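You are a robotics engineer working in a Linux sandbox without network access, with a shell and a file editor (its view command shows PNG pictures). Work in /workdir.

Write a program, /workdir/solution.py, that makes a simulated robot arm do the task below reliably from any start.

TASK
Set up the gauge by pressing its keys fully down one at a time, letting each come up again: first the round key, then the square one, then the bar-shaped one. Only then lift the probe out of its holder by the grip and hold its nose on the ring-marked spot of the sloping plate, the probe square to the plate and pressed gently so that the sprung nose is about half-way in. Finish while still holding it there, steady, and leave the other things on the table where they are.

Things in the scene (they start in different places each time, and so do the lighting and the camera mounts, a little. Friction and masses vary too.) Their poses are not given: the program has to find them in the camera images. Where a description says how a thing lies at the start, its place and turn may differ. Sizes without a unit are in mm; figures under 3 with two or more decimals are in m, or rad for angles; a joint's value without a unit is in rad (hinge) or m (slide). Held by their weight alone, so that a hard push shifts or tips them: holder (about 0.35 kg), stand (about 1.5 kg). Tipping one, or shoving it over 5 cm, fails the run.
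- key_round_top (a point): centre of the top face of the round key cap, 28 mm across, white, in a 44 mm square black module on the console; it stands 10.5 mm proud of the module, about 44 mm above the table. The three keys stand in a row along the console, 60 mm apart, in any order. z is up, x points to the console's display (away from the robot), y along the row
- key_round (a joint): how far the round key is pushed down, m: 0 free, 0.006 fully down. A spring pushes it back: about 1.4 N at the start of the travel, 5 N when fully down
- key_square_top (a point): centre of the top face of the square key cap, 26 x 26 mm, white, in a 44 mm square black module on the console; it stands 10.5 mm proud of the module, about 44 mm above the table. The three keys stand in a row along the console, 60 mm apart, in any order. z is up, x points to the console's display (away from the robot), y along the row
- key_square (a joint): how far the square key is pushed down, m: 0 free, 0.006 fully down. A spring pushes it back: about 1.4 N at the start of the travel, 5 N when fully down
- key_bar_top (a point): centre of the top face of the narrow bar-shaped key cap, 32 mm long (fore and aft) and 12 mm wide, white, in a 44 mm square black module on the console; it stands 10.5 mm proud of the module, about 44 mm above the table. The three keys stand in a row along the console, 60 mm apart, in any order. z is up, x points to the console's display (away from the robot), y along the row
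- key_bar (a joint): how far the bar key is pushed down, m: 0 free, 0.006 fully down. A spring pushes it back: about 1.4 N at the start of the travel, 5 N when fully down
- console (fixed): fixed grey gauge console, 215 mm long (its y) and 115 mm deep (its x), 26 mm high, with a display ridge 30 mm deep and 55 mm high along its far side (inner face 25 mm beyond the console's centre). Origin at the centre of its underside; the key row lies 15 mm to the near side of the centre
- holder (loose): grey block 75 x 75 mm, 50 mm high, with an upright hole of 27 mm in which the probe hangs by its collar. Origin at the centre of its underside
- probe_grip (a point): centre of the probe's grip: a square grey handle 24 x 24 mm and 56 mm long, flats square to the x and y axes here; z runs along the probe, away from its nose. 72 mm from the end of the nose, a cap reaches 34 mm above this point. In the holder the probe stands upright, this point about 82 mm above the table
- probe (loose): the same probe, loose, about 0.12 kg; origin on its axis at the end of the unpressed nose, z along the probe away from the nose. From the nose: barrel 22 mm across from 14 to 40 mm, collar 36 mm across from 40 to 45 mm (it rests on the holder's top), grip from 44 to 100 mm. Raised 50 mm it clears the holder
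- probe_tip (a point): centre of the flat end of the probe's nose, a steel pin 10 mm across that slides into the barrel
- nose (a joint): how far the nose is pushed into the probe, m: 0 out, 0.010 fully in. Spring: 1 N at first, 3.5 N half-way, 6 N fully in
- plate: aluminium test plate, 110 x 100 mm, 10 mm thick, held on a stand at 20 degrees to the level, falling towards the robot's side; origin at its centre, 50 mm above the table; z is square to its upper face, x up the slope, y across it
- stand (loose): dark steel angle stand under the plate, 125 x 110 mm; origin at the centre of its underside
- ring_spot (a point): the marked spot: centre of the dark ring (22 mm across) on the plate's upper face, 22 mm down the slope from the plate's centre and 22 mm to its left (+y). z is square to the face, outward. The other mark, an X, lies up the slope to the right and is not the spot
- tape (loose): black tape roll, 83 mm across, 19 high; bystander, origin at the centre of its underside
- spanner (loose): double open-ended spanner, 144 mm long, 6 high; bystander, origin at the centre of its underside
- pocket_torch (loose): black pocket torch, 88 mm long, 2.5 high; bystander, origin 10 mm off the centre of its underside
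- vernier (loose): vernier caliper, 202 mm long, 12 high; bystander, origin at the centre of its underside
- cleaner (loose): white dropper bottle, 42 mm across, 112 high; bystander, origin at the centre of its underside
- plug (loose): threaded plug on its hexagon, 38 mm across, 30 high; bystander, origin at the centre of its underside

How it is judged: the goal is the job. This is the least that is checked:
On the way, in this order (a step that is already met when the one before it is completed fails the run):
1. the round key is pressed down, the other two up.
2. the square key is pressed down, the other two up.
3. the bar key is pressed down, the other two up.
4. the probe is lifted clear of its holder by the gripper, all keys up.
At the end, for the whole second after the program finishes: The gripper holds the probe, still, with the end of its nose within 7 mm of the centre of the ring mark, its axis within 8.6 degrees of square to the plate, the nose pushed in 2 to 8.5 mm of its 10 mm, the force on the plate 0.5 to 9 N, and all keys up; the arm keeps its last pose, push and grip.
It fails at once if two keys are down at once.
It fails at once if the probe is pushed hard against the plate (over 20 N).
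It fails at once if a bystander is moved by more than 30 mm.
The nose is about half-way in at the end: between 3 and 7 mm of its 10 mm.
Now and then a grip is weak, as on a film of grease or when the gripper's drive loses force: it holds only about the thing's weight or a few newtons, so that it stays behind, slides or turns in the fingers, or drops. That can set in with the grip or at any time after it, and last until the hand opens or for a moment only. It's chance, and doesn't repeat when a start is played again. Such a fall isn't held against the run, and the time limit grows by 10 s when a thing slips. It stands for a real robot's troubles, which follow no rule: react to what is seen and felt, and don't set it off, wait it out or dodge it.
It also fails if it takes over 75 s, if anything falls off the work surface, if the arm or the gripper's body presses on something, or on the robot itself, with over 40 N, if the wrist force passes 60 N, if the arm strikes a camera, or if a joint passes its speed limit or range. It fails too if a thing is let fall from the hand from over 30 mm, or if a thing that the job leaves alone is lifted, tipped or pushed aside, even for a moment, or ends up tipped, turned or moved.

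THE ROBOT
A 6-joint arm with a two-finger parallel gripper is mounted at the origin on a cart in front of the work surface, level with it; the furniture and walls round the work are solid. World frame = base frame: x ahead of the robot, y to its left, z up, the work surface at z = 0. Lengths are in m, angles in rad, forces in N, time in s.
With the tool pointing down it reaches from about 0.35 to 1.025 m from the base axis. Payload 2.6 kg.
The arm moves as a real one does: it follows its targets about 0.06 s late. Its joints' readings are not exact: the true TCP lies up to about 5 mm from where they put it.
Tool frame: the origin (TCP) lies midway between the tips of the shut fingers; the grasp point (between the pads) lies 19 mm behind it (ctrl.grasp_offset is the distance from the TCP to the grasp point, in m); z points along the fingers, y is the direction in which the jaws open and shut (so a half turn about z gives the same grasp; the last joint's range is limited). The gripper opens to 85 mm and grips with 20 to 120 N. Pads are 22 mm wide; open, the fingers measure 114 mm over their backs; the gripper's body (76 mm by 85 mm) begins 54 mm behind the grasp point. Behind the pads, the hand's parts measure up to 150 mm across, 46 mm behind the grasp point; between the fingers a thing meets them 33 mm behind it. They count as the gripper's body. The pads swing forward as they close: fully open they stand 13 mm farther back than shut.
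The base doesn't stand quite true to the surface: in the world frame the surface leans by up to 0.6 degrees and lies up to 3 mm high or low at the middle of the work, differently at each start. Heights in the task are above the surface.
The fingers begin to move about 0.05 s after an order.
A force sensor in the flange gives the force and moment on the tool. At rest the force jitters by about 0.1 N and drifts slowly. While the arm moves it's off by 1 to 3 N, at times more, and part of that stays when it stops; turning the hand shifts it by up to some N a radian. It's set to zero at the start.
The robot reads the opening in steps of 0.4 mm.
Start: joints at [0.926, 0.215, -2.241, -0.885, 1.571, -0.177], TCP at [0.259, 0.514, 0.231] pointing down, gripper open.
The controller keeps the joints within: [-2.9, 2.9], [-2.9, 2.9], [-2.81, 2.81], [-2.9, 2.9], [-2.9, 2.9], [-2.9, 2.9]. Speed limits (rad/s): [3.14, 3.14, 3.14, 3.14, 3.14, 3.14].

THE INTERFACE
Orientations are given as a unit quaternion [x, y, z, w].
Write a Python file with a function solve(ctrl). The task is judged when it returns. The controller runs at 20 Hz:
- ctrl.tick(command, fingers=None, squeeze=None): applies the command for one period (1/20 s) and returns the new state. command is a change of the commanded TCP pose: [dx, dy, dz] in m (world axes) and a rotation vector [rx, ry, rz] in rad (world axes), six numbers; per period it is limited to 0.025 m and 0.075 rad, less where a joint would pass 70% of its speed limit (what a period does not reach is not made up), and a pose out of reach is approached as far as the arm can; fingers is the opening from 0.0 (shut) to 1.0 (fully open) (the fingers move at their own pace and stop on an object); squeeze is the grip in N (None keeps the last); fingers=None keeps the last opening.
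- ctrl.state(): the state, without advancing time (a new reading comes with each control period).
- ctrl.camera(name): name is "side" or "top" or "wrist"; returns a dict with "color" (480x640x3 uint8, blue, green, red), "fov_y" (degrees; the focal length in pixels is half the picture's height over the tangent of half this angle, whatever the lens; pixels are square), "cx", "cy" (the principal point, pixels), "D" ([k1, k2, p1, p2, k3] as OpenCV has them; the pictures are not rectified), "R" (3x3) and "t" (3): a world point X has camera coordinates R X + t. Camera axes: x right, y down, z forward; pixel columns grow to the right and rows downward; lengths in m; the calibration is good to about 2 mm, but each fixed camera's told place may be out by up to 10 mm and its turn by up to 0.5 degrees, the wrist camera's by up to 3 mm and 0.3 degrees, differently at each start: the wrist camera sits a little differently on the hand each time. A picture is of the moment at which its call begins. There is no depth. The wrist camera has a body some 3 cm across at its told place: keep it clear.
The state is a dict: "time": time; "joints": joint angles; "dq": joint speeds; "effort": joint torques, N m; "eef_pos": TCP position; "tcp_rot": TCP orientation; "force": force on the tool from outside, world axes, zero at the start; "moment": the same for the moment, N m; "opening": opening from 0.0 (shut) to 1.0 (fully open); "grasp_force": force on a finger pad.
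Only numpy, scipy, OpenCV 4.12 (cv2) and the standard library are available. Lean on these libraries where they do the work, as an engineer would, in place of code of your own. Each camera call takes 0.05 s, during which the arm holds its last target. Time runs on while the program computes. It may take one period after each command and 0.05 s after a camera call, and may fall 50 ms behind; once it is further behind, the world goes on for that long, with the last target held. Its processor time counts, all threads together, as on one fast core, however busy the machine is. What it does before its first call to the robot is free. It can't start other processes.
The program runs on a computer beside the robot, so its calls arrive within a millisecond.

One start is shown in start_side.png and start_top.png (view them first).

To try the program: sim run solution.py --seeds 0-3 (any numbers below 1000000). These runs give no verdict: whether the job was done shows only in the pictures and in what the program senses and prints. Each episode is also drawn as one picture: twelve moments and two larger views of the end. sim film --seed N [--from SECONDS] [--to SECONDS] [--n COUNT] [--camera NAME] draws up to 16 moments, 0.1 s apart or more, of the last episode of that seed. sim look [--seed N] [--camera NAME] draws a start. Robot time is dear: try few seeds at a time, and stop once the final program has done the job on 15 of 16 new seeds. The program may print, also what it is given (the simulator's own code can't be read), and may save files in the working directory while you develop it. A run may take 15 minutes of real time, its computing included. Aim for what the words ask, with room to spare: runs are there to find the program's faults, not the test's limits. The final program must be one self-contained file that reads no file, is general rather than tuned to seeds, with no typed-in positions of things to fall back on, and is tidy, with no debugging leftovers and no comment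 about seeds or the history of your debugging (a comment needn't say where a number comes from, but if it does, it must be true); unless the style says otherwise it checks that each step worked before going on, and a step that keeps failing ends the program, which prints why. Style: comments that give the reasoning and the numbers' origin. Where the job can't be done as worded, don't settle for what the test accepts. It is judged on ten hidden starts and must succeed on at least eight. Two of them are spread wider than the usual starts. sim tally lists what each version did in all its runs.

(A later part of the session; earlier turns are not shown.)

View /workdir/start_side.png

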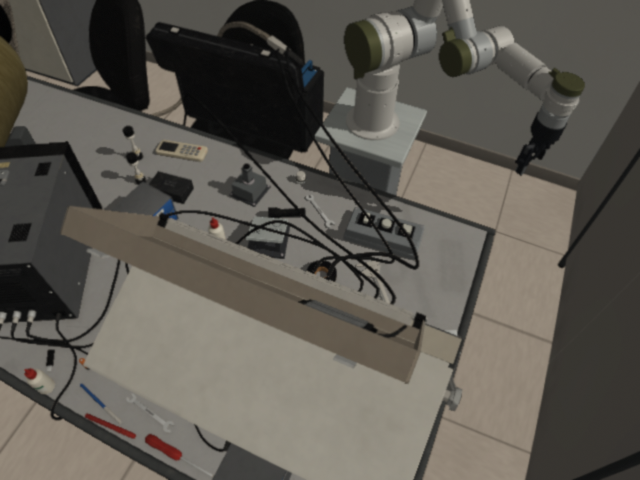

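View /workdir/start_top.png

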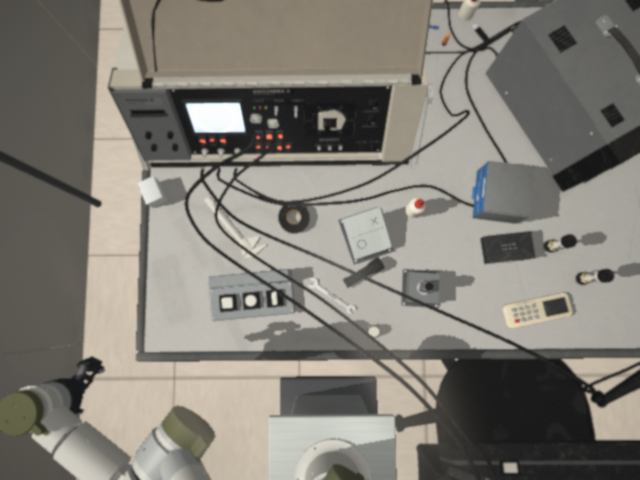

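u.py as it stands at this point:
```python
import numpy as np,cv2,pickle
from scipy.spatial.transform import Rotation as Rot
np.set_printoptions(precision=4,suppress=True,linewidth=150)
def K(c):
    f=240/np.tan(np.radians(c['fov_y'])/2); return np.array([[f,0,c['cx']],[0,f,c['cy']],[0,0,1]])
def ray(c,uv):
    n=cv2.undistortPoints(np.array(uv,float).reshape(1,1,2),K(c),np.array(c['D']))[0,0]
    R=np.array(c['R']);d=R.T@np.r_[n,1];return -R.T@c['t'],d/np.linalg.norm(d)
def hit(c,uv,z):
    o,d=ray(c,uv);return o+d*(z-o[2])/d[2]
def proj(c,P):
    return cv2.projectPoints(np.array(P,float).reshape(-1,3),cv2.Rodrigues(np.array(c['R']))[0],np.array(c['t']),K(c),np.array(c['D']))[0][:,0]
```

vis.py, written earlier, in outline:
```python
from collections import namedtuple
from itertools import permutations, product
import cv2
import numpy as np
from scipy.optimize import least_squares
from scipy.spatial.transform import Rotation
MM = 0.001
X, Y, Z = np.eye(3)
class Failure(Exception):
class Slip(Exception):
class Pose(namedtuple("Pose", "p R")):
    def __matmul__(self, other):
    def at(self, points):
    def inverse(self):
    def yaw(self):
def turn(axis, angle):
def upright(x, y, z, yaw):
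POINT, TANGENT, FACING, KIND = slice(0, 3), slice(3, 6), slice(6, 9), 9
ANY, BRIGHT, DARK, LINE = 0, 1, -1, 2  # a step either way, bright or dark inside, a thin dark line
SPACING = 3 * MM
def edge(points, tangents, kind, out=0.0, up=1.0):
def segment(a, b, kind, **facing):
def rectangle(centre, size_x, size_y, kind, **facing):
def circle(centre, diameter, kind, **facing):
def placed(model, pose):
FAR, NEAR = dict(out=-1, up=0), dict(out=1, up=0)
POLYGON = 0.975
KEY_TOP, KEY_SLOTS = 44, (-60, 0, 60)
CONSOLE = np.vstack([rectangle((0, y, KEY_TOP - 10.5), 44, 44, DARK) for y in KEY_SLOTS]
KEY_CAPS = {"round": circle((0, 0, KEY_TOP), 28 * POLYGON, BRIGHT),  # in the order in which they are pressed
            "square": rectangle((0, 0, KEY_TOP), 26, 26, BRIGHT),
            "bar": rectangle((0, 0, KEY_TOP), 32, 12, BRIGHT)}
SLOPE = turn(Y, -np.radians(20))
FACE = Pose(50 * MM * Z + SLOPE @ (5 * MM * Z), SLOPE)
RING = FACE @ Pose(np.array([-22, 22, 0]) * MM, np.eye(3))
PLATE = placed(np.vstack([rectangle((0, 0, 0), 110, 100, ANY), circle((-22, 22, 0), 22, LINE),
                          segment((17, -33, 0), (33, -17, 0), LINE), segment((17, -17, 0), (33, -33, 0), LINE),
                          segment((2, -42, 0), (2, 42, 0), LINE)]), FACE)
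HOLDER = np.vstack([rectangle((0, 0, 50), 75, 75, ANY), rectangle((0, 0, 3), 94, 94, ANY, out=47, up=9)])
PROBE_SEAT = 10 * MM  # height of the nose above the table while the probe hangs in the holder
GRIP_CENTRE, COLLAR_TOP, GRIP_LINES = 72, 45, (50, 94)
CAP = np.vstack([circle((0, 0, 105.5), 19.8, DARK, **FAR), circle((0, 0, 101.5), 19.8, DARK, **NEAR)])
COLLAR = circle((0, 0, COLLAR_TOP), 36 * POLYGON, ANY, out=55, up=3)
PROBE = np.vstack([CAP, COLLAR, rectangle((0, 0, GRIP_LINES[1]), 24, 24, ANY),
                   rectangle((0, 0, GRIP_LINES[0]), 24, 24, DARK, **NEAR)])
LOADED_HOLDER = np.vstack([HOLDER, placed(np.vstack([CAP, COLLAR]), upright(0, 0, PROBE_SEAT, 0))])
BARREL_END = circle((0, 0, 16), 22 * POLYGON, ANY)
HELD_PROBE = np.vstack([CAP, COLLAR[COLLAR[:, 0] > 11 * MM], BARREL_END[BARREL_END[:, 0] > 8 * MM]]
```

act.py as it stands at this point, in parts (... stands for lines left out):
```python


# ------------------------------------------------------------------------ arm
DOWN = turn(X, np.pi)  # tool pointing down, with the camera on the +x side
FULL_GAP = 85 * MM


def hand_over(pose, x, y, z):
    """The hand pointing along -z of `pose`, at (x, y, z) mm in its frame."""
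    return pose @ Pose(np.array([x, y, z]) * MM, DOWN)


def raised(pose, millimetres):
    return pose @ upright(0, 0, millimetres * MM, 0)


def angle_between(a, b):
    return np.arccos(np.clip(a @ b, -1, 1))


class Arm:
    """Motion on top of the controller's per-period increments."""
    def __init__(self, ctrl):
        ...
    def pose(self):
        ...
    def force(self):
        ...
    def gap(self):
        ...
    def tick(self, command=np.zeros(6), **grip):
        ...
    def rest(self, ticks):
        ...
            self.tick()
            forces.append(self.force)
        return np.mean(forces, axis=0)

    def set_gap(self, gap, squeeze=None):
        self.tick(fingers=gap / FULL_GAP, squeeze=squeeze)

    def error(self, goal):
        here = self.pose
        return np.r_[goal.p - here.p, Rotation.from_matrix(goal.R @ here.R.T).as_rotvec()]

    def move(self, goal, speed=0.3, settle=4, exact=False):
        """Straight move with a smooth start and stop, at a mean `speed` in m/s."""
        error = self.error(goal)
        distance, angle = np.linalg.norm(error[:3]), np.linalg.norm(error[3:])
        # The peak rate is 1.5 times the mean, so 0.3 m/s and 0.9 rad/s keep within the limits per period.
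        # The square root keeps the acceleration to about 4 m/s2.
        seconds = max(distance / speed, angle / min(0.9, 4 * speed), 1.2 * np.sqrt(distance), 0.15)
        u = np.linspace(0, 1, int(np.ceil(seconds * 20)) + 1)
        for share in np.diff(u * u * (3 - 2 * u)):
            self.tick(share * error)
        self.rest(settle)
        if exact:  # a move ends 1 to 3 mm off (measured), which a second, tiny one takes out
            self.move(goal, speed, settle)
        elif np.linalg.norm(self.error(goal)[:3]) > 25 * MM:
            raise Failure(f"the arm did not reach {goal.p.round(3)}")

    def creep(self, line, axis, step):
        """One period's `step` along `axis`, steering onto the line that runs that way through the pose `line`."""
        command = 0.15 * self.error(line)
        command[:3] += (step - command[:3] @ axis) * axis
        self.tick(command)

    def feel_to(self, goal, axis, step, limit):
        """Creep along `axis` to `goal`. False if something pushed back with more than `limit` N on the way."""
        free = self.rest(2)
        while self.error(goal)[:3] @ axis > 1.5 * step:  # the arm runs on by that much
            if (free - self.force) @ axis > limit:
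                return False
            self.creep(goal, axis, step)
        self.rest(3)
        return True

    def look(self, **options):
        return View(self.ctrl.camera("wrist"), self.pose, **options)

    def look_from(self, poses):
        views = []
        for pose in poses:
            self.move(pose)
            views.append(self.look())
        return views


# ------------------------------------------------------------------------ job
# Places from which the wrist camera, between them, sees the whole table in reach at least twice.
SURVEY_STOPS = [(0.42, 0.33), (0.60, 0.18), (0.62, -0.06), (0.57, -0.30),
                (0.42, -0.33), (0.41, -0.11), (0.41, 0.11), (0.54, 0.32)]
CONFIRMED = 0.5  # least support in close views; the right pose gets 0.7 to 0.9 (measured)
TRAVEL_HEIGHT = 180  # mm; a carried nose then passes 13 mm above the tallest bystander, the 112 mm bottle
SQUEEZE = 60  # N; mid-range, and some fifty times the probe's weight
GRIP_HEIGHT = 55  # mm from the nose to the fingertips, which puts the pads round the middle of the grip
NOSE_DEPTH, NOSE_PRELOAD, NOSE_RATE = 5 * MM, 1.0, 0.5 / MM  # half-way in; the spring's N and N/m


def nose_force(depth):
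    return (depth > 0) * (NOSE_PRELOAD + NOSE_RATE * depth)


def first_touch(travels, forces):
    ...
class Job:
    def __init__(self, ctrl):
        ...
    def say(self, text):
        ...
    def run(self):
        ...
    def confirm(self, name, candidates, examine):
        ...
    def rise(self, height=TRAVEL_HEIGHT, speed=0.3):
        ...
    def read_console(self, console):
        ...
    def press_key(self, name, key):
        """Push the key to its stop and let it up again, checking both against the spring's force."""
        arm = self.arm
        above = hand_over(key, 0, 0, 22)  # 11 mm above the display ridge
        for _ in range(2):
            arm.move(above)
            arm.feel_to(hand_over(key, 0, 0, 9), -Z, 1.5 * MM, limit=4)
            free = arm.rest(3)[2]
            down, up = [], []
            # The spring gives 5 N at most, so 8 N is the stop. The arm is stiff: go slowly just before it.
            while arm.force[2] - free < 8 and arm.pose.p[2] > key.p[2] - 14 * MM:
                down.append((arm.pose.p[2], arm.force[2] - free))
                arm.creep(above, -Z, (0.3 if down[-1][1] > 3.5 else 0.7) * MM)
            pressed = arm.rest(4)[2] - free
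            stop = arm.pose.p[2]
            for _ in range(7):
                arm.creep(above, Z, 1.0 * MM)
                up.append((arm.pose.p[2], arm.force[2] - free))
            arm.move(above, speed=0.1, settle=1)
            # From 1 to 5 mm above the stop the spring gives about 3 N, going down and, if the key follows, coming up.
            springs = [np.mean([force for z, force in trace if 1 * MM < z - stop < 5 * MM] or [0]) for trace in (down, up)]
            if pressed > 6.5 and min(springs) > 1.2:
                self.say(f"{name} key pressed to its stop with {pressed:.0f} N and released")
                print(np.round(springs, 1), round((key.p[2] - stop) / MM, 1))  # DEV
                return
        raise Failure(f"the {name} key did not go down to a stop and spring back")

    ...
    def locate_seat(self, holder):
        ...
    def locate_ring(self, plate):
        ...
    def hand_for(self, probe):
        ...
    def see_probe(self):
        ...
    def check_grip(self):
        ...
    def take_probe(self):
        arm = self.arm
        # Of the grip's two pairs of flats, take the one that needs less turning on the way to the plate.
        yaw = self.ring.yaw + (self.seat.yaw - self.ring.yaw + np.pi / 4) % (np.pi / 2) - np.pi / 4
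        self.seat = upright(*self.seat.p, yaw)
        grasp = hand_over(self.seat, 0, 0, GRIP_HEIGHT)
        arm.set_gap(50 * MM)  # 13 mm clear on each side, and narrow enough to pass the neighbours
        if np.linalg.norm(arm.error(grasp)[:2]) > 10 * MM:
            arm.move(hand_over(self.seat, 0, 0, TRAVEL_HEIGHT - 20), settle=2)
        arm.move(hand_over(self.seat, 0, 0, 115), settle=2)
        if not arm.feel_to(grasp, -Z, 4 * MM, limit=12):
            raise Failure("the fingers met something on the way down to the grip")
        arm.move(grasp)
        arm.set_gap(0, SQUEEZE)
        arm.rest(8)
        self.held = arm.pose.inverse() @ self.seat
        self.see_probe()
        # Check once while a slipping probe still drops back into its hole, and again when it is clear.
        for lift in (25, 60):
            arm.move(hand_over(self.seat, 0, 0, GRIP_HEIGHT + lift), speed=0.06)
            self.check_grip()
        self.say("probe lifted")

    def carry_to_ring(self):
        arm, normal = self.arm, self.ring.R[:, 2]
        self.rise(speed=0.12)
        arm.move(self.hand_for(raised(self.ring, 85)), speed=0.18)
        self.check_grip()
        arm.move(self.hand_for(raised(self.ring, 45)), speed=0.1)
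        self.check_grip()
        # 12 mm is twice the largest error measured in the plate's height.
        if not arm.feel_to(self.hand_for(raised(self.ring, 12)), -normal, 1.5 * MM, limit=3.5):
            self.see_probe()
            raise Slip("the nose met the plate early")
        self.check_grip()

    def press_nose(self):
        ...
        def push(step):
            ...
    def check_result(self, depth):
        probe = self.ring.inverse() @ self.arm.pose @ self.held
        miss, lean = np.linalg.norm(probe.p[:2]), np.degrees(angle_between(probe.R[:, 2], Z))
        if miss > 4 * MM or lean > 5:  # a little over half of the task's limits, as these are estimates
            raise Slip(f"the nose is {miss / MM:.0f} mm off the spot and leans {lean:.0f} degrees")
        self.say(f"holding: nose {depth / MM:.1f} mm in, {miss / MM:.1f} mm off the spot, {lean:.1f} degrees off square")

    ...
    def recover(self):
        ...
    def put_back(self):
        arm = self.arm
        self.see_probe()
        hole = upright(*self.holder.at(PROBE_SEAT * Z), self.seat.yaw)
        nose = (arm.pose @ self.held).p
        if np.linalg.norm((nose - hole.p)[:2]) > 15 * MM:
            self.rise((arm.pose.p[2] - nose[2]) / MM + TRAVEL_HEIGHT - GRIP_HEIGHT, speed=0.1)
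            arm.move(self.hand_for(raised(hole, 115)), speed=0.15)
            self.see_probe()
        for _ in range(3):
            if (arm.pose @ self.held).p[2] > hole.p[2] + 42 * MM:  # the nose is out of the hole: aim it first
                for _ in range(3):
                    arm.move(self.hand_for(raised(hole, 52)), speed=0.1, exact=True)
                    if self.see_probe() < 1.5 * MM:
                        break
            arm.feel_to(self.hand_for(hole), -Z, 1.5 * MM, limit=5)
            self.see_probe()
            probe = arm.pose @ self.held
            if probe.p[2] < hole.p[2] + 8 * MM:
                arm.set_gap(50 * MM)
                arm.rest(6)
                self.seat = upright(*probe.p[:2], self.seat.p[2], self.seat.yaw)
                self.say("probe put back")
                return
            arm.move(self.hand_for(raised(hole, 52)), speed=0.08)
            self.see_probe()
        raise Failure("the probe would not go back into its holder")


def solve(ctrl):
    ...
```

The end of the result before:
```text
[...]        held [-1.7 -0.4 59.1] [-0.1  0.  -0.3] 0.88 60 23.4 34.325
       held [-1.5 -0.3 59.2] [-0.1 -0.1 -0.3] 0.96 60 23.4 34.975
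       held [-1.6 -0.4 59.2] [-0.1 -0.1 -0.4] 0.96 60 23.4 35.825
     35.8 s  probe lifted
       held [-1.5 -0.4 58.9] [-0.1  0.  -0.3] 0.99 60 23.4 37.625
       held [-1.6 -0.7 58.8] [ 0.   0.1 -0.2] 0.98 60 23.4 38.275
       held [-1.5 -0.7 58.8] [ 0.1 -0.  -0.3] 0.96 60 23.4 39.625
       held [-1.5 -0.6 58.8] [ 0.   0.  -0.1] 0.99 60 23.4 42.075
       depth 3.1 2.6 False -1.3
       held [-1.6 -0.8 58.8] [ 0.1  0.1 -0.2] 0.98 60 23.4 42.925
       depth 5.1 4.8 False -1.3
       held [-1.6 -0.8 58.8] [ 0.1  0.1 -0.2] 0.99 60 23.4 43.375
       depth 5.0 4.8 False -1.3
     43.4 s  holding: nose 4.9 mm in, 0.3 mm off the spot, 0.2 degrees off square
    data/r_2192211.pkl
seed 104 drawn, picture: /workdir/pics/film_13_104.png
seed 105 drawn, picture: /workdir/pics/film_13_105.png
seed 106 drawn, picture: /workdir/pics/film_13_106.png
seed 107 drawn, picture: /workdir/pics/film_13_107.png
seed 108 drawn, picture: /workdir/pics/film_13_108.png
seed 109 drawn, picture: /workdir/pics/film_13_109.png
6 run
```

```bash
cd /workdir; python3 -c "
from u import *
D=pickle.load(open('data/r_2191348.pkl','rb'))
for c,k,s in D['log']:
  if 32.3<s['time']<35: print(round(s['time'],2),(c[:3]*1e3).round(1),(s['eef_pos']*1e3).round(1),s['force'].round(1),round(s['opening'],2),k)
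for f in ('2192231','2192211','2191304'):
  D=pickle.load(open(f'data/r_{f}.pkl','rb'))
  print([(round(s['time'],1),np.abs(s['dq']).argmax()) for c,k,s in D['log'] if np.abs(s['dq']).max()>1.8], np.abs([s['joints'] for c,k,s in D['log']]).max(0))
cv2.imwrite('m0.png',np.vstack([np.hstack([cv2.imread(f'pics/film_13_{s}.png')[675:,:600] for s in r]) for r in ((104,105,106),(107,108,109))]))
"
```

View /workdir/m0.png

```text
32.33 [  6.4 -13.9  -0.1] [ 564.8 -274.2  162.7] [-2.4 -2.7 -0.6] 0.59 {}
32.38 [  5.3 -11.5  -0.1] [ 571.3 -288.1  162.2] [-0.4 -1.9  0.3] 0.59 {}
32.43 [ 4.  -8.7 -0.1] [ 576.7 -299.9  161.7] [-0.8 -2.1 -0.6] 0.59 {}
32.48 [ 2.5 -5.5 -0. ] [ 580.8 -308.8  161.3] [-0.8 -3.2 -1.1] 0.59 {}
32.53 [ 0.9 -1.9 -0. ] [ 583.4 -314.6  160.9] [ 0.1 -1.9 -0. ] 0.59 {}
32.58 [0. 0. 0.] [ 584.3 -317.   160.7] [-0.8 -2.7 -0.2] 0.59 {}
32.63 [0. 0. 0.] [ 584.1 -317.   160.6] [-1.3 -1.3 -0.3] 0.59 {}
32.68 [ 0.2 -0.6 -4.3] [ 584.3 -316.9  160.6] [-1.1 -1.1  0.5] 0.59 {}
32.73 [  0.4  -1.5 -10.2] [ 585.4 -318.2  159.7] [-2.1  0.1  2.2] 0.59 {}
32.78 [  0.4  -1.8 -12.2] [ 588.5 -321.5  154.6] [-0.  -1.   3.7] 0.59 {}
32.83 [  0.4  -1.5 -10.2] [ 589.  -324.   142.3] [-0.5 -2.4  1.4] 0.59 {}
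32.88 [ 0.2 -0.6 -4.3] [ 586.7 -324.4  127. ] [-0.8 -2.4 -1.4] 0.59 {}
32.93 [0. 0. 0.] [ 583.7 -323.3  116.2] [-1.5 -2.  -5.4] 0.59 {}
32.98 [0. 0. 0.] [ 583.6 -323.4  115.1] [-1.9 -1.3 -4. ] 0.59 {}
33.03 [0. 0. 0.] [ 586.6 -325.3  120.1] [ 0.  -2.6  2.7] 0.59 {}
33.08 [0. 0. 0.] [ 587.  -325.8  120.8] [-0.6 -2.4  1.4] 0.59 {}
33.13 [-0.2  0.4 -4. ] [ 585.4 -325.1  118.4] [-1.9 -0.7 -2.6] 0.59 {}
33.18 [ 0.   0.3 -4. ] [ 587.2 -326.5  120.1] [-1.7 -2.   0.5] 0.59 {}
33.23 [-0.2  0.5 -4. ] [ 589.8 -328.3  120.7] [ 0.4 -2.5  3.8] 0.59 {}
33.28 [-0.6  0.8 -4. ] [ 588.7 -327.7  115.3] [-0.9 -2.7  1. ] 0.59 {}
33.33 [-0.5  0.7 -4. ] [ 586.3 -326.1  108.5] [-1.2 -2.6 -1.2] 0.59 {}
33.38 [-0.1  0.4 -4. ] [ 585.3 -325.   103.5] [-1.4 -1.2 -0.5] 0.59 {}
33.43 [ 0.   0.3 -4. ] [ 585.3 -324.8   99.6] [-1.5 -1.6  0.1] 0.59 {}
33.48 [ 0.   0.3 -4. ] [ 585.1 -325.    95.5] [-1.6 -2.8 -0.8] 0.59 {}
33.53 [ 0.1  0.3 -4. ] [ 584.9 -324.9   91.1] [-1.4 -2.2 -0.4] 0.59 {}
33.58 [ 0.1  0.3 -4. ] [ 584.8 -324.5   86.7] [-0.8 -1.7 -0.3] 0.59 {}
33.63 [ 0.1  0.2 -4. ] [ 584.7 -324.6   82.5] [-0.4 -1.9 -0.7] 0.59 {}
33.68 [ 0.1  0.2 -4. ] [ 584.7 -324.5   78.5] [-0.7 -2.6 -0.4] 0.59 {}
33.73 [ 0.1  0.2 -4. ] [ 584.8 -324.1   74.4] [-1.  -1.5 -0.1] 0.59 {}
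33.78 [ 0.1  0.1 -4. ] [ 584.8 -323.8   70.2] [-0.7 -1.3 -0.5] 0.59 {}
33.83 [ 0.1  0.1 -4. ] [ 584.6 -323.7   66. ] [-0.7 -1.1  0. ] 0.59 {}
33.88 [ 0.1  0.1 -4. ] [ 584.5 -323.5   61.8] [-1.1 -1.6  1.2] 0.59 {}
33.93 [0. 0. 0.] [ 584.  -323.    57.5] [-0.3 -1.3  0.6] 0.59 {}
33.98 [0. 0. 0.] [ 582.5 -322.    54.2] [-1.8 -0.6 -2.7] 0.59 {}
34.03 [0. 0. 0.] [ 583.5 -322.7   55.7] [-0.9 -1.5 -0.7] 0.59 {}
34.08 [ 0.5 -0.1  1. ] [ 584.8 -323.3   57.4] [-0.5 -1.9  1.5] 0.59 {}
34.13 [ 1.  -0.2  1.8] [ 583.9 -322.3   55.8] [-1.4 -1.6 -0.8] 0.59 {}
34.18 [ 0.5 -0.1  1. ] [ 583.8 -321.5   55.5] [-2.  -1.2 -2.5] 0.59 {}
34.23 [0. 0. 0.] [ 585.6 -321.8   58.3] [-1.  -1.2  0.5] 0.59 {}
34.28 [0. 0. 0.] [ 587.  -322.3   60.3] [-0.4 -1.6  0.5] 0.59 {}
34.33 [0. 0. 0.] [ 587.1 -322.4   60.5] [-1.3 -1.6 -0.4] 0.59 {}
34.38 [0. 0. 0.] [ 587.2 -322.4   60.8] [-1.5 -2.  -0.6] 0.59 {}
34.43 [0. 0. 0.] [ 587.6 -322.5   61.3] [-1.3 -1.4  0.1] 0.59 {'fingers': 0.0, 'squeeze': 60}
34.48 [0. 0. 0.] [ 587.9 -322.6   61.8] [-0.7 -1.6 -0.4] 0.52 {}
34.53 [0. 0. 0.] [ 588.1 -322.7   62.1] [-1.1 -1.3 -0.4] 0.43 {}
34.58 [0. 0. 0.] [ 588.2 -322.8   62.3] [-1.5 -1.4 -0.2] 0.34 {}
34.63 [0. 0. 0.] [ 588.6 -323.    62.8] [ 0.3 -1.7  1. ] 0.27 {}
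34.68 [0. 0. 0.] [ 588.4 -322.9   62.7] [-1.3 -1.3  1.3] 0.27 {}
34.73 [0. 0. 0.] [ 588.5 -322.9   62.7] [-1.3 -1.6 -0.3] 0.27 {}
34.78 [0. 0. 0.] [ 588.4 -322.9   62.7] [-0.9 -1.2  1.3] 0.27 {}
34.83 [0. 0. 0.] [ 588.4 -322.9   62.7] [-0.8 -1.5  0.7] 0.27 {}
34.93 [-0.1 -0.   0.9] [ 588.4 -322.9   62.7] [-0.6 -1.7  1.4] 0.27 {}
34.98 [-0.3 -0.   2.5] [ 587.8 -322.5   62.7] [-0.9 -1.8 -1.5] 0.27 {}
[(31.1, np.int64(3)), (31.1, np.int64(3)), (31.2, np.int64(3)), (31.2, np.int64(3)), (31.3, np.int64(3)), (31.3, np.int64(3)), (31.4, np.int64(3))] [0.9264 0.9465 2.7973 2.3024 1.6714 1.3111]
[(31.8, np.int64(3)), (31.8, np.int64(3)), (31.9, np.int64(3)), (31.9, np.int64(3))] [0.9264 0.8324 2.4454 1.8455 1.7755 1.3056]
[(30.7, np.int64(3)), (30.8, np.int64(3)), (30.8, np.int64(3)), (30.9, np.int64(3))] [0.9265 0.9212 2.6911 2.2014 1.6459 1.2973]
```

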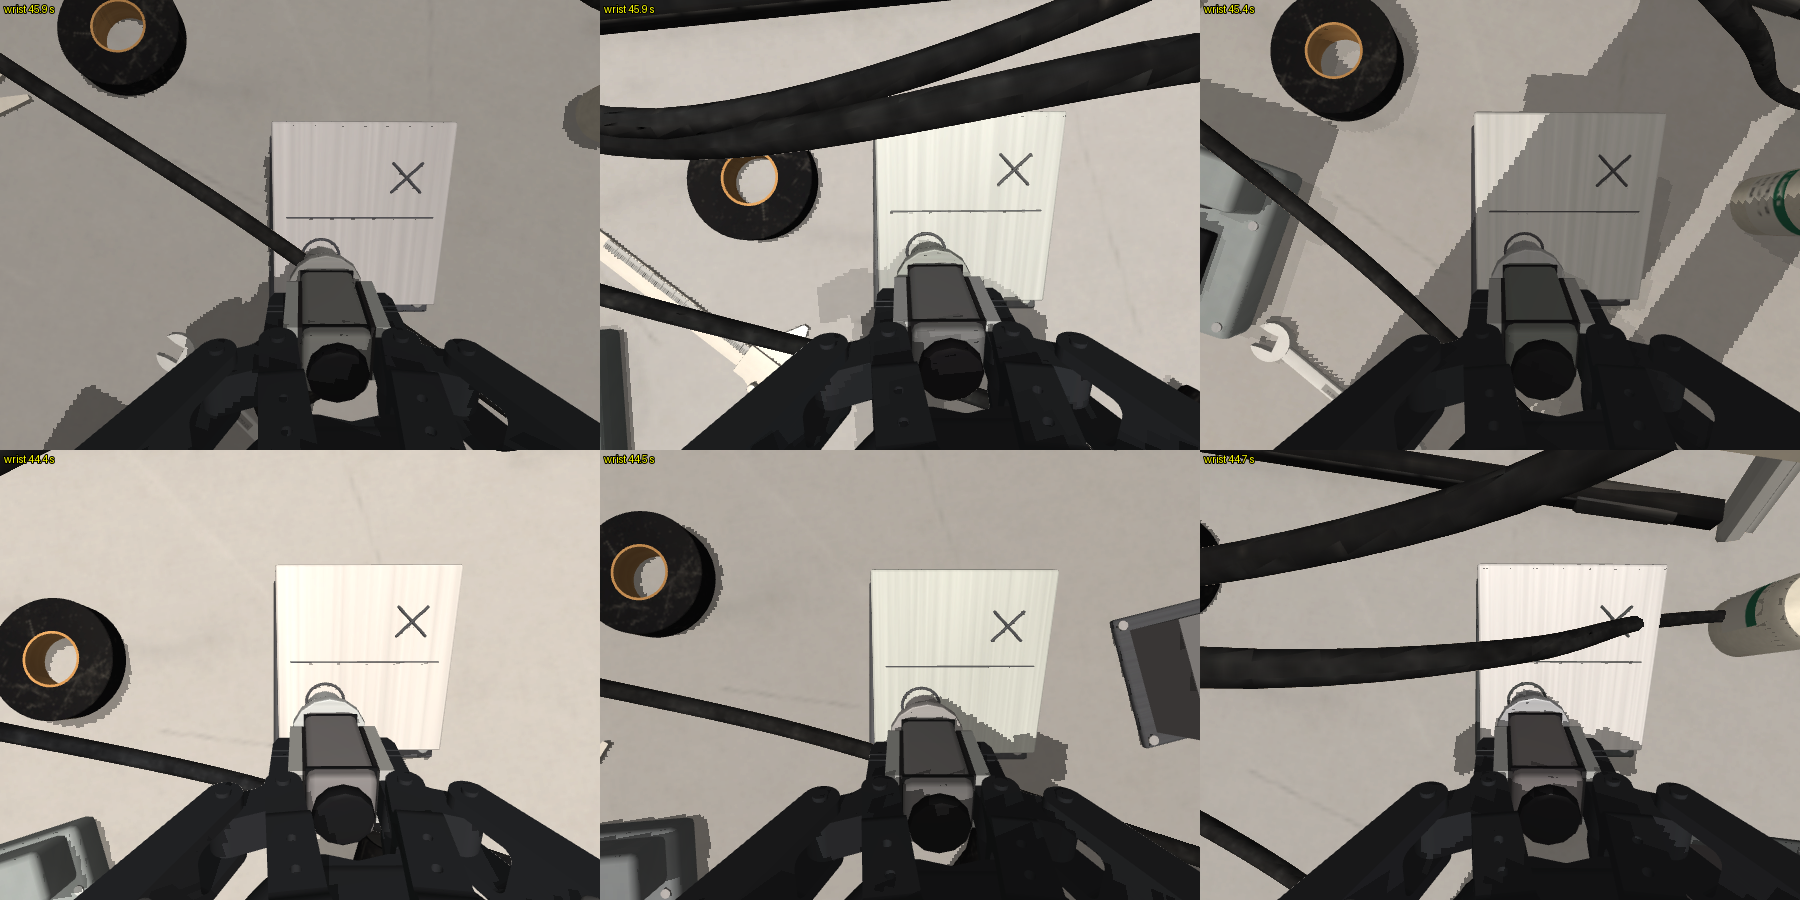

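```bash
cd /workdir; cat > kin.py <<'E'
from u import *
import glob
from scipy.optimize import least_squares
S=[]
for f in glob.glob('data/r_*.pkl'):
    D=pickle.load(open(f,'rb')); L=[s for c,k,s in D['log']]; S+=L[::10]
    q=np.array([s['joints'] for s in L]);i=q[:,2].argmin();print(f,q[i],L[i]['eef_pos'],L[i]['time'],'end',q[-1,2],L[-1]['eef_pos'])
q=np.array([s['joints'] for s in S]);P=np.array([s['eef_pos'] for s in S]);Rz=Rot.from_quat([s['tcp_rot'] for s in S]).apply([0,0,1])
er=np.c_[np.cos(q[:,0]),np.sin(q[:,0]),0*q[:,0]];et=np.cross([0,0,1],er);ez=np.array([0,0,1.])
d=lambda a:np.sin(a)[:,None]*er+np.cos(a)[:,None]*ez
for s3 in (1,-1):
 for s4 in (1,-1):
  a2=q[:,1];a3=a2+s3*q[:,2];a4=a3+s4*q[:,3]
  A=np.stack([ez+0*er,d(a2),d(a3),d(a4),et,Rz],-1).reshape(-1,6)
  x,r,*_=np.linalg.lstsq(A,P.ravel(),rcond=None);print(s3,s4,x,np.sqrt(r/len(A)))
E
python3 kin.py
```

```text
data/r_2192231.pkl [-0.3599  0.7268 -2.7973 -2.293   1.63   -0.1718] [ 0.4671 -0.0522  0.164 ] 30.925 end -2.58376997358793 [ 0.5285 -0.0502  0.0934]
data/r_2192211.pkl [-0.4643  0.5851 -2.4454 -1.7593  1.7604 -0.5636] [ 0.5838 -0.1286  0.1693] 31.425 end -2.2775103222967727 [ 0.6416 -0.1042  0.0972]
data/r_2191304.pkl [-0.2826  0.6733 -2.6911 -2.1381  1.6052 -0.1017] [ 0.5061 -0.0327  0.1627] 30.4 end -2.495968880797437 [ 0.5635 -0.0292  0.0921]
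data/r_2186694.pkl [-0.5459  0.153  -2.6469 -1.2181  1.5705 -0.699 ] [ 0.4157 -0.1338  0.1709] 22.6 end -2.4072452716098347 [ 0.5942 -0.0872  0.0903]
data/r_2191332.pkl [-0.3349  0.5487 -2.6699 -1.9368  1.778  -0.6073] [ 0.5159 -0.0202  0.1745] 30.8083 end -2.4943912408721443 [ 0.564  -0.0564  0.0908]
data/r_2191348.pkl [-0.2704  0.6571 -2.812  -2.2087  1.7253 -0.4229] [0.4666 0.0141 0.1702] 30.6833 end -2.6419357304922606 [ 0.5118 -0.0344  0.0944]
data/r_2191374.pkl [-0.7312  0.5053 -2.7292 -1.6515  1.5714 -0.8659] [ 0.3744 -0.1992  0.1003] 35.9 end -2.385202382745477 [0.6051 0.0337 0.0921]
data/r_2186709.pkl [-0.4293  0.5803 -2.812  -2.0611  1.8172 -0.7723] [ 0.4602 -0.0351  0.1655] 29.4083 end -2.689042943816123 [ 0.4908 -0.056   0.0905]
data/r_2186682.pkl [-0.4184  0.143  -2.6852 -1.2441  1.5684 -0.5302] [ 0.4154 -0.0742  0.1676] 21.2833 end -2.330752273860411 [ 0.6217 -0.0454  0.0871]
1 1 [ 0.1847 -0.0248 -0.5593 -0.0707  0.1012  0.2518] [0.083]
1 -1 [ 0.3199  0.1015 -0.4316 -0.12    0.0996  0.314 ] [0.0791]
-1 1 [0.3252 0.4438 0.374  0.2344 0.1015 0.2381] [0.]
-1 -1 [0.32   0.8698 0.5918 0.085  0.0982 0.3686] [0.0536]
```

```bash
cd /workdir; cat > kin2.py <<'E'
from vis import *
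from scipy.optimize import least_squares
DOWN=turn(X,np.pi)
def fk(q):
    er=np.array([np.cos(q[0]),np.sin(q[0]),0]);et=np.cross(Z,er);d=lambda a:np.sin(a)*er+np.cos(a)*Z
    a4=q[1]-q[2]+q[3];z=np.sin(q[4])*d(a4+np.pi/2)+np.cos(q[4])*et*SG
    return .3252*Z+.4438*d(q[1])+.374*d(q[1]-q[2])+.2344*d(a4)+.1015*et+.2381*z,z
def ik(P):
    r=least_squares(lambda q:np.r_[fk(q)[0]-P.p,fk(q)[1]-P.R[:,2]],[0,.3,-2.3,-1,1.57]);return r.x
for SG in (1,-1): print(fk([-0.4293,0.5803,-2.812,-2.0611,1.8172]),'want .4602 -.0351 .1655')
SG=min((1,-1),key=lambda s:(globals().__setitem__('SG',s),abs(fk([-0.4293,0.5803,-2.812,-2.0611,1.8172])[0][1]+.0351))[1])
if __name__=='__main__':
 for x in (.42,.45,.48,.51,.54,.57,.7):
  out=[]
  for tilt in (0,10,20):
    w=[]
    for yaw in (-.5,0,.5):
      ring=Pose(np.array([x,0,.047]),turn(Z,yaw)@SLOPE)
      w.append([abs(ik(ring@Pose(np.array([0,0,(h+72)*MM]),turn(Y,np.radians(tilt)))@Pose(-17*MM*Z,DOWN))[2]) for h in (0,45,85)])
    out.append(np.max(w,0).round(2))
  print(x,out)
 for r in (.33,.35,.38,.4,.45): print(r,[ik(Pose(np.array([r,0,z]),DOWN))[2].round(2) for z in (.04,.1,.18,.25,.34)])
E
python3 kin2.py; python3 -c "
from u import *
D=pickle.load(open('data/s_0.pkl','rb'));a,b=D['w'][2][0],D['top']
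for z in (.08,.1,.12,.14): print(z,hit(a,(466,60),z),hit(b,(473,222),z))"
```

```text
(array([ 0.41181909, -0.14076336,  0.16535478]), array([ 0.10773199, -0.31757742, -0.94209256])) want .4602 -.0351 .1655
(array([ 0.46016624, -0.03514978,  0.16535478]), array([ 0.31078599,  0.12599075, -0.94209256])) want .4602 -.0351 .1655
0.42 [array([3.4 , 3.29, 3.2 ]), array([2.91, 2.98, 2.99]), array([2.82, 2.84, 2.82])]
0.45 [array([3.44, 3.33, 3.25]), array([2.83, 2.88, 2.9 ]), array([2.73, 2.76, 2.75])]
0.48 [array([2.78, 2.86, 2.92]), array([2.74, 2.79, 2.81]), array([2.65, 2.68, 2.67])]
0.51 [array([2.7 , 2.77, 2.83]), array([2.66, 2.71, 2.73]), array([2.57, 2.6 , 2.6 ])]
0.54 [array([2.62, 2.69, 2.74]), array([2.58, 2.63, 2.65]), array([2.49, 2.52, 2.52])]
0.57 [array([2.54, 2.61, 2.66]), array([2.5 , 2.54, 2.57]), array([2.4 , 2.43, 2.45])]
0.7 [array([2.19, 2.25, 2.3 ]), array([2.13, 2.18, 2.21]), array([2.04, 2.07, 2.09])]
0.33 [np.float64(-3.29), np.float64(-3.04), np.float64(-2.89), np.float64(-2.73), np.float64(-2.5)]
0.35 [np.float64(-3.35), np.float64(-2.96), np.float64(-2.85), np.float64(-2.7), np.float64(-2.48)]
0.38 [np.float64(-2.84), np.float64(-2.86), np.float64(-2.78), np.float64(-2.65), np.float64(-2.45)]
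0.4 [np.float64(-2.79), np.float64(-2.81), np.float64(-2.74), np.float64(-2.62), np.float64(-2.42)]
0.45 [np.float64(-2.65), np.float64(-2.67), np.float64(-2.61), np.float64(-2.51), np.float64(-2.34)]
0.08 [ 0.6397 -0.354   0.08  ] [ 0.6455 -0.3555  0.08  ]
0.1 [ 0.6375 -0.347   0.1   ] [ 0.6424 -0.3494  0.1   ]
0.12 [ 0.6353 -0.3401  0.12  ] [ 0.6392 -0.3434  0.12  ]
0.14 [ 0.6331 -0.3331  0.14  ] [ 0.636  -0.3374  0.14  ]
```

```bash
cd /workdir; python3 - <<'E'
s=open('act.py').read()
def rep(a,b):
    global s
    assert s.count(a)==1,a
    s=s.replace(a,b)
def between(a,b,new):
    global s
    i=s.index(a);j=s.index(b,i);s=s[:i]+new+s[j:]
between("def hand_over","def raised",'''def hand_over(pose, x, y, z, lean=0):
    """The hand with its TCP at (x, y, z) mm in the frame `pose`, pointing along -z and leaning `lean` degrees to +x."""
    return pose @ Pose(np.array([x, y, z]) * MM, turn(Y, np.radians(lean)) @ DOWN)


''')
between("def angle_between","class Arm",'''def elbow_has_room(hand):
    """Whether the elbow folds to less than 2.77 rad of its 2.81 at this pose; near the base it would fold further.

    The link lengths are fitted to the arm's own readings of its joints and TCP.
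    """
    shoulder_height, upper_arm, forearm, wrist_link, sideways, tool = 0.325, 0.444, 0.374, 0.234, 0.1015, 0.238
    wrist = hand.p - tool * hand.R[:, 2]
    heading = np.arctan2(wrist[1], wrist[0]) - np.arcsin(sideways / np.hypot(*wrist[:2]))
    outward = np.array([np.cos(heading), np.sin(heading), 0])
    link = np.array([-hand.R[2, 2], hand.R[:, 2] @ outward])  # square to the tool, in the arm's upright plane
    span = [wrist @ outward, wrist[2] - shoulder_height] - wrist_link * link / np.linalg.norm(link)
    return span @ span > upper_arm ** 2 + forearm ** 2 + 2 * upper_arm * forearm * np.cos(2.77)


def with_elbow_room(hand):
    """The pose itself, or the nearest one farther from the base at which the elbow has room."""
    while not elbow_has_room(hand):
        hand = Pose(hand.p + MM * np.r_[hand.p[:2], 0] / np.hypot(*hand.p[:2]), hand.R)
    return hand


def least_lean(poses_at):
    """The least outward lean of the hand, in degrees, at which the elbow has room in all of poses_at(lean)."""
    for lean in range(0, 31, 5):
        if all(map(elbow_has_room, poses_at(lean))):
            return lean
    raise Failure("the work stands too near the robot")


def difference(goal, pose):
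    return np.r_[goal.p - pose.p, Rotation.from_matrix(goal.R @ pose.R.T).as_rotvec()]


''')
between("    def error(self","    def creep",'''    def error(self, goal):
        return difference(goal, self.pose)

    def move(self, goal, speed=0.3, settle=3):
        """Straight move with a smooth start and stop, at a mean `speed` in m/s. It ends 1 to 2 mm off (measured)."""
        start, error = self.pose, self.error(goal)
        distance, angle = np.linalg.norm(error[:3]), np.linalg.norm(error[3:])
        # The peak rate is 1.5 times the mean, so 0.3 m/s and 0.9 rad/s keep within the limits per period.
        # Tilting swings the whole forearm round the TCP and takes much more joint speed than turning about z.
        seconds = max(distance / speed, angle / 0.9, np.linalg.norm(error[3:5]) / 0.4, np.sqrt(distance))
        u = np.linspace(0, 1, int(np.ceil(seconds * 20)) + 1)
        # The arm rings with a period of four ticks (measured); averaging the steps over four leaves that unexcited.
        last = start
        for share in np.cumsum(np.convolve(np.diff(u * u * (3 - 2 * u)), np.ones(4) / 4)):
            step = with_elbow_room(Pose(start.p + share * error[:3], turn(error[3:], share) @ start.R))
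            self.tick(difference(step, last))
            last = step
        self.rest(settle)

''')
between("    def feel_to","    def look(",'''    def feel_to(self, goal, axis, step, limit):
        """Creep along `axis` to `goal`. False if something pushed back with more than `limit` N on the way."""
        free = self.rest(1)
        for tick in range(1, 200):
            left = self.error(goal)[:3] @ axis
            if (free - self.force) @ axis > limit:
                break
            if left < 1 * MM:
                self.rest(2)
                return True
            self.creep(goal, axis, min(step, step * tick / 4, 0.2 * left + 0.1 * MM))  # ease in and out
        return False

''')
rep('''        above = hand_over(key, 0, 0, 22)  # 11 mm above the display ridge
''','''        lean = least_lean(lambda lean: [hand_over(key, -10, 0, z, lean) for z in (-10, 22)])
        back = -8 if lean else 0  # mm; a leaning finger touches with its outer edge, 11 mm from the TCP
        above = hand_over(key, back, 0, 22, lean)  # 11 mm above the display ridge
''')
rep("arm.feel_to(hand_over(key, 0, 0, 9), -Z, 1.5 * MM, limit=4)\n            free = arm.rest(3)[2]","arm.move(hand_over(key, back, 0, 11, lean))  # the key's height as seen is good to about 5 mm\n            free = arm.rest(2)[2]")
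rep("arm.move(above, speed=0.1, settle=1)","arm.move(above, settle=2)")
between("        grasp = hand_over(self.seat","        arm.set_gap(0, SQUEEZE)",'''
        def grasp_on(probe, lean):
            # The pads' middle, 19 mm behind the TCP, goes just above the grip's centre, which keeps the cap clear of the hand.
            return raised(hand_over(probe, 0, 0, GRIP_CENTRE + 3, lean), 19)

        lean = least_lean(lambda lean: [grasp_on(raised(pose, z), lean) for pose in (self.seat, self.ring) for z in (-8, 30, 60)])
        grasp = grasp_on(self.seat, lean)
        arm.set_gap(50 * MM)  # 13 mm clear on each side, and narrow enough to pass the neighbours
        if np.linalg.norm(arm.error(grasp)[:2]) > 10 * MM:
            arm.move(grasp_on(raised(self.seat, 100), lean), settle=2)
        arm.move(grasp_on(raised(self.seat, 60), lean))
        if not arm.feel_to(grasp, -Z, 5 * MM, limit=12):
            raise Failure("the fingers met something on the way down to the grip")
''')
rep("arm.move(hand_over(self.seat, 0, 0, GRIP_HEIGHT + lift), speed=0.06)","arm.move(grasp_on(raised(self.seat, lift), lean), speed=0.06)")
rep('self.say("probe lifted")','self.say(f"probe lifted, the hand leaning {lean} degrees")')
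rep("GRIP_HEIGHT = 55  # mm from the nose to the fingertips, which puts the pads round the middle of the grip\n","")
rep("TRAVEL_HEIGHT = 180  # mm; a carried nose then passes 13 mm above the tallest bystander, the 112 mm bottle","TRAVEL_HEIGHT = 180  # mm; a carried nose then passes about 10 mm above the tallest bystander, the 112 mm bottle")
rep("self.rise((arm.pose.p[2] - nose[2]) / MM + TRAVEL_HEIGHT - GRIP_HEIGHT, speed=0.1)","self.rise((arm.pose.p[2] - nose[2]) / MM + 125, speed=0.1)")
rep("speed=0.1, exact=True)","speed=0.1)")
rep("np.degrees(angle_between(probe.R[:, 2], Z))","np.degrees(np.arccos(min(1, probe.R[2, 2])))")
open('act.py','w').write(s)
E
cat vis.py act.py > lib.py; python3 -c "
from lib import *
import kin2
rng=np.random.default_rng(0)
for i in range(8):
    h=with_elbow_room(hand_over(upright(.33,rng.uniform(-.2,.2),0,rng.uniform(-1,1)),0,0,rng.uniform(50,180),rng.uniform(-25,20)));print(h.p,kin2.ik(h)[2])
"
cat vis.py act.py rec.py > dev.py; sim run dev.py --seeds 117,119,100,111 2>&1 | grep -v '^    \[' 
```

```text
(array([ 0.41181909, -0.14076336,  0.16535478]), array([ 0.10773199, -0.31757742, -0.94209256])) want .4602 -.0351 .1655
(array([ 0.46016624, -0.03514978,  0.16535478]), array([ 0.31078599,  0.12599075, -0.94209256])) want .4602 -.0351 .1655
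[0.39313588 0.06526613 0.05532656] -2.769042656608886
[0.34589279 0.13134293 0.12886265] -2.769589440083699
[0.47180189 0.02494831 0.15606096] -2.7688440533120446
[0.38597326 0.1672103  0.14485521] -2.7690928425494055
[0.39681265 0.17468363 0.08896255] -2.7697688427748903
[ 0.33173626 -0.18966481  0.13718117] -2.770523125420637
[0.33       0.04615404 0.17963729] -2.589639131199761
[0.43048997 0.09681693 0.13949807] -2.7689395053069514
seed 117: ran (48.13 s, 1.93 s of it while the program computed)
  peaks (forces smoothed over 0.04 s; joint_speed as a share of its limit): {'wrist_N': 13.75, 'joint_speed': 0.52}
  printed:
     13.8 s  console at [ 0.386  0.309 -0.006], support 0.82, key order leads by 2.3
     17.2 s  round key pressed to its stop with 13 N and released
     20.3 s  square key pressed to its stop with 11 N and released
     23.3 s  bar key pressed to its stop with 10 N and released
     29.5 s  probe at [ 0.474 -0.205  0.003], support 0.82 and 0.78, camera off by [-2.4  1.1] mm
     32.7 s  ring at [ 0.492 -0.011  0.04 ], support 0.78
       held [10.6 -0.9 57.5] [  0.4 -10.   -0. ] 0.77 59 23.4 36.475
       held [10.7 -0.9 58. ] [  0.5 -10.4  -0.2] 0.81 59 23.1 37.275
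       held [10.6 -1.1 58.1] [  0.6 -10.4  -0.3] 0.75 59 23.1 38.275
     38.3 s  probe lifted, the hand leaning 10 degrees
       held [10.7 -0.9 57.8] [  0.5 -10.3  -0.1] 0.85 59 23.1 40.575
       held [10.6 -0.8 57.9] [  0.4 -10.3  -0. ] 0.88 59 23.1 41.375
       held [10.6 -0.8 58.1] [  0.4 -10.3  -0. ] 0.89 59 23.1 42.825
       held [10.6 -0.9 58.4] [  0.5 -10.5  -0.1] 0.89 59 23.4 45.525
       depth 3.5 3.1 False 0.2
       held [10.6 -0.9 58.6] [  0.6 -10.5  -0.1] 0.86 59 23.4 46.275
       depth 4.6 4.6 False 0.2
       held [10.6 -1.  58.3] [  0.5 -10.4  -0.1] 0.88 59 23.4 46.725
       depth 4.8 4.6 False 0.2
     46.7 s  holding: nose 4.7 mm in, 0.3 mm off the spot, 0.1 degrees off square
    data/r_2194893.pkl
seed 119: ran (49.63 s, 2.12 s of it while the program computed)
  peaks (forces smoothed over 0.04 s; joint_speed as a share of its limit): {'wrist_N': 14.83, 'joint_speed': 0.46}
  printed:
     13.9 s  console at [ 0.468  0.291 -0.005], support 0.74, key order leads by 3.4
     17.5 s  round key pressed to its stop with 12 N and released
     21.0 s  square key pressed to its stop with 12 N and released
     24.3 s  bar key pressed to its stop with 12 N and released
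     30.7 s  probe at [ 0.566 -0.299  0.005], support 0.87 and 0.82, camera off by [2.3 0.5] mm
     34.7 s  ring at [ 0.574 -0.028  0.041], support 0.75
       held [-1.1 -0.5 57.9] [ 0.1  0.1 -0.3] 0.93 60 23.4 38.125
       held [-1.1 -0.6 57.9] [ 0.1  0.1 -0.4] 1.0 60 23.4 38.875
       held [-1.1 -0.7 57.9] [ 0.2  0.1 -0.5] 0.99 60 23.4 39.825
     39.8 s  probe lifted, the hand leaning 0 degrees
       held [-1.  -0.7 57.4] [ 0.1  0.3 -0.3] 0.99 60 23.4 42.425
       held [-1.1 -0.8 57.5] [ 0.2  0.3 -0.2] 0.98 60 23.4 43.225
       held [-1.  -0.8 57.1] [ 0.2  0.4 -0.2] 0.94 60 23.4 44.625
       held [-1.  -0.9 57.2] [ 0.2  0.3 -0.2] 0.94 60 23.4 47.125
       depth 3.8 3.4 False -2.4
       held [-1.  -0.9 57.1] [ 0.2  0.4 -0.2] 0.94 60 23.4 47.825
       depth 4.6 4.8 False -2.4
       held [-1.1 -0.9 57.1] [ 0.2  0.4 -0.2] 0.91 60 23.4 48.275
       depth 4.8 4.8 False -2.4
     48.3 s  holding: nose 4.8 mm in, 0.6 mm off the spot, 0.1 degrees off square
    data/r_2194850.pkl
seed 100: ran (47.97 s, 1.62 s of it while the program computed)
  peaks (forces smoothed over 0.04 s; joint_speed as a share of its limit): {'wrist_N': 15.38, 'joint_speed': 0.65}
  printed:
     13.5 s  console at [ 0.396  0.355 -0.005], support 0.85, key order leads by 3.9
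     17.0 s  round key pressed to its stop with 11 N and released
     20.2 s  square key pressed to its stop with 12 N and released
     23.6 s  bar key pressed to its stop with 13 N and released
     29.9 s  probe at [ 0.559 -0.164  0.007], support 0.88 and 0.77, camera off by [0.7 1.6] mm
     33.2 s  ring at [0.519 0.055 0.041], support 0.77
       held [-1.6 -0.5 58. ] [ 0.1  0.5 -0.2] 0.89 60 23.4 36.5667
       held [-1.4 -0.7 58.1] [ 0.2  0.4 -0.4] 0.94 59 23.4 37.3667
       held [-1.5 -0.8 58.2] [ 0.3  0.4 -0.4] 0.98 59 23.4 38.3167
     38.3 s  probe lifted, the hand leaning 0 degrees
       held [-1.6 -0.6 57.9] [ 0.2  0.5 -0.5] 0.95 59 23.4 40.7667
       held [-1.6 -0.7 58. ] [ 0.3  0.5 -0.4] 0.91 59 23.4 41.5167
       held [-1.6 -0.6 57.9] [ 0.1  0.5 -0.4] 0.95 59 23.4 42.9667
       held [-1.6 -0.6 58. ] [ 0.1  0.5 -0.4] 0.93 59 23.4 45.3667
       depth 3.1 3.0 False -2.2
       held [-1.7 -0.6 58. ] [ 0.1  0.5 -0.5] 0.94 60 23.4 46.1667
       depth 4.6 4.9 False -2.2
       held [-1.6 -0.6 58. ] [ 0.1  0.5 -0.5] 0.94 60 23.4 46.6167
       depth 5.0 4.8 False -2.2
     46.6 s  holding: nose 4.9 mm in, 0.3 mm off the spot, 0.1 degrees off square
    data/r_2195042.pkl
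seed 111: ran (48.64 s, 2.39 s of it while the program computed)
  peaks (forces smoothed over 0.04 s; joint_speed as a share of its limit): {'wrist_N': 14.06, 'joint_speed': 0.6}
  printed:
     13.9 s  console at [ 0.493  0.271 -0.005], support 0.86, key order leads by 2.4
     17.3 s  round key pressed to its stop with 11 N and released
     20.5 s  square key pressed to its stop with 12 N and released
     23.7 s  bar key pressed to its stop with 11 N and released
     29.6 s  probe at [ 0.433 -0.26   0.011], support 0.88 and 0.79, camera off by [-0.8  1.2] mm
     33.0 s  ring at [ 0.659 -0.031  0.043], support 0.80
       held [-0.8  0.6 58.1] [-0.2  0.1  0.2] 0.85 60 23.4 36.475
       held [-0.9  0.2 58.3] [0.  0.1 0.1] 0.94 59 23.4 37.275
       held [-0.9  0.1 58.5] [0.1 0.1 0. ] 0.88 59 23.4 38.225
     38.2 s  probe lifted, the hand leaning 0 degrees
       held [-0.8 -0.1 58. ] [0.2 0.2 0.1] 0.91 59 23.4 40.975
       held [-0.9  0.1 58. ] [0.1 0.2 0.1] 0.88 59 23.4 41.725
       held [-1.2  0.  58.1] [0.1 0.3 0.2] 0.62 59 23.4 43.225
       held [-0.7  0.2 57.9] [0.  0.1 0.4] 0.78 60 23.4 46.2417
       depth 3.8 4.3 False -0.8
       held [-0.5  0.5 57.9] [-0.2  0.   0.4] 0.78 60 23.4 46.8417
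       depth 5.3 5.1 False -0.8
       held [-0.6  0.4 57.9] [-0.1  0.1  0.4] 0.79 60 23.4 47.2917
       depth 5.3 5.1 False -0.8
     47.3 s  holding: nose 5.2 mm in, 0.3 mm off the spot, 0.3 degrees off square
    data/r_2194872.pkl
seed 100 drawn, picture: /workdir/pics/film_17_100.png
seed 111 drawn, picture: /workdir/pics/film_17_111.png
seed 117 drawn, picture: /workdir/pics/film_17_117.png
seed 119 drawn, picture: /workdir/pics/film_17_119.png
4 run
```

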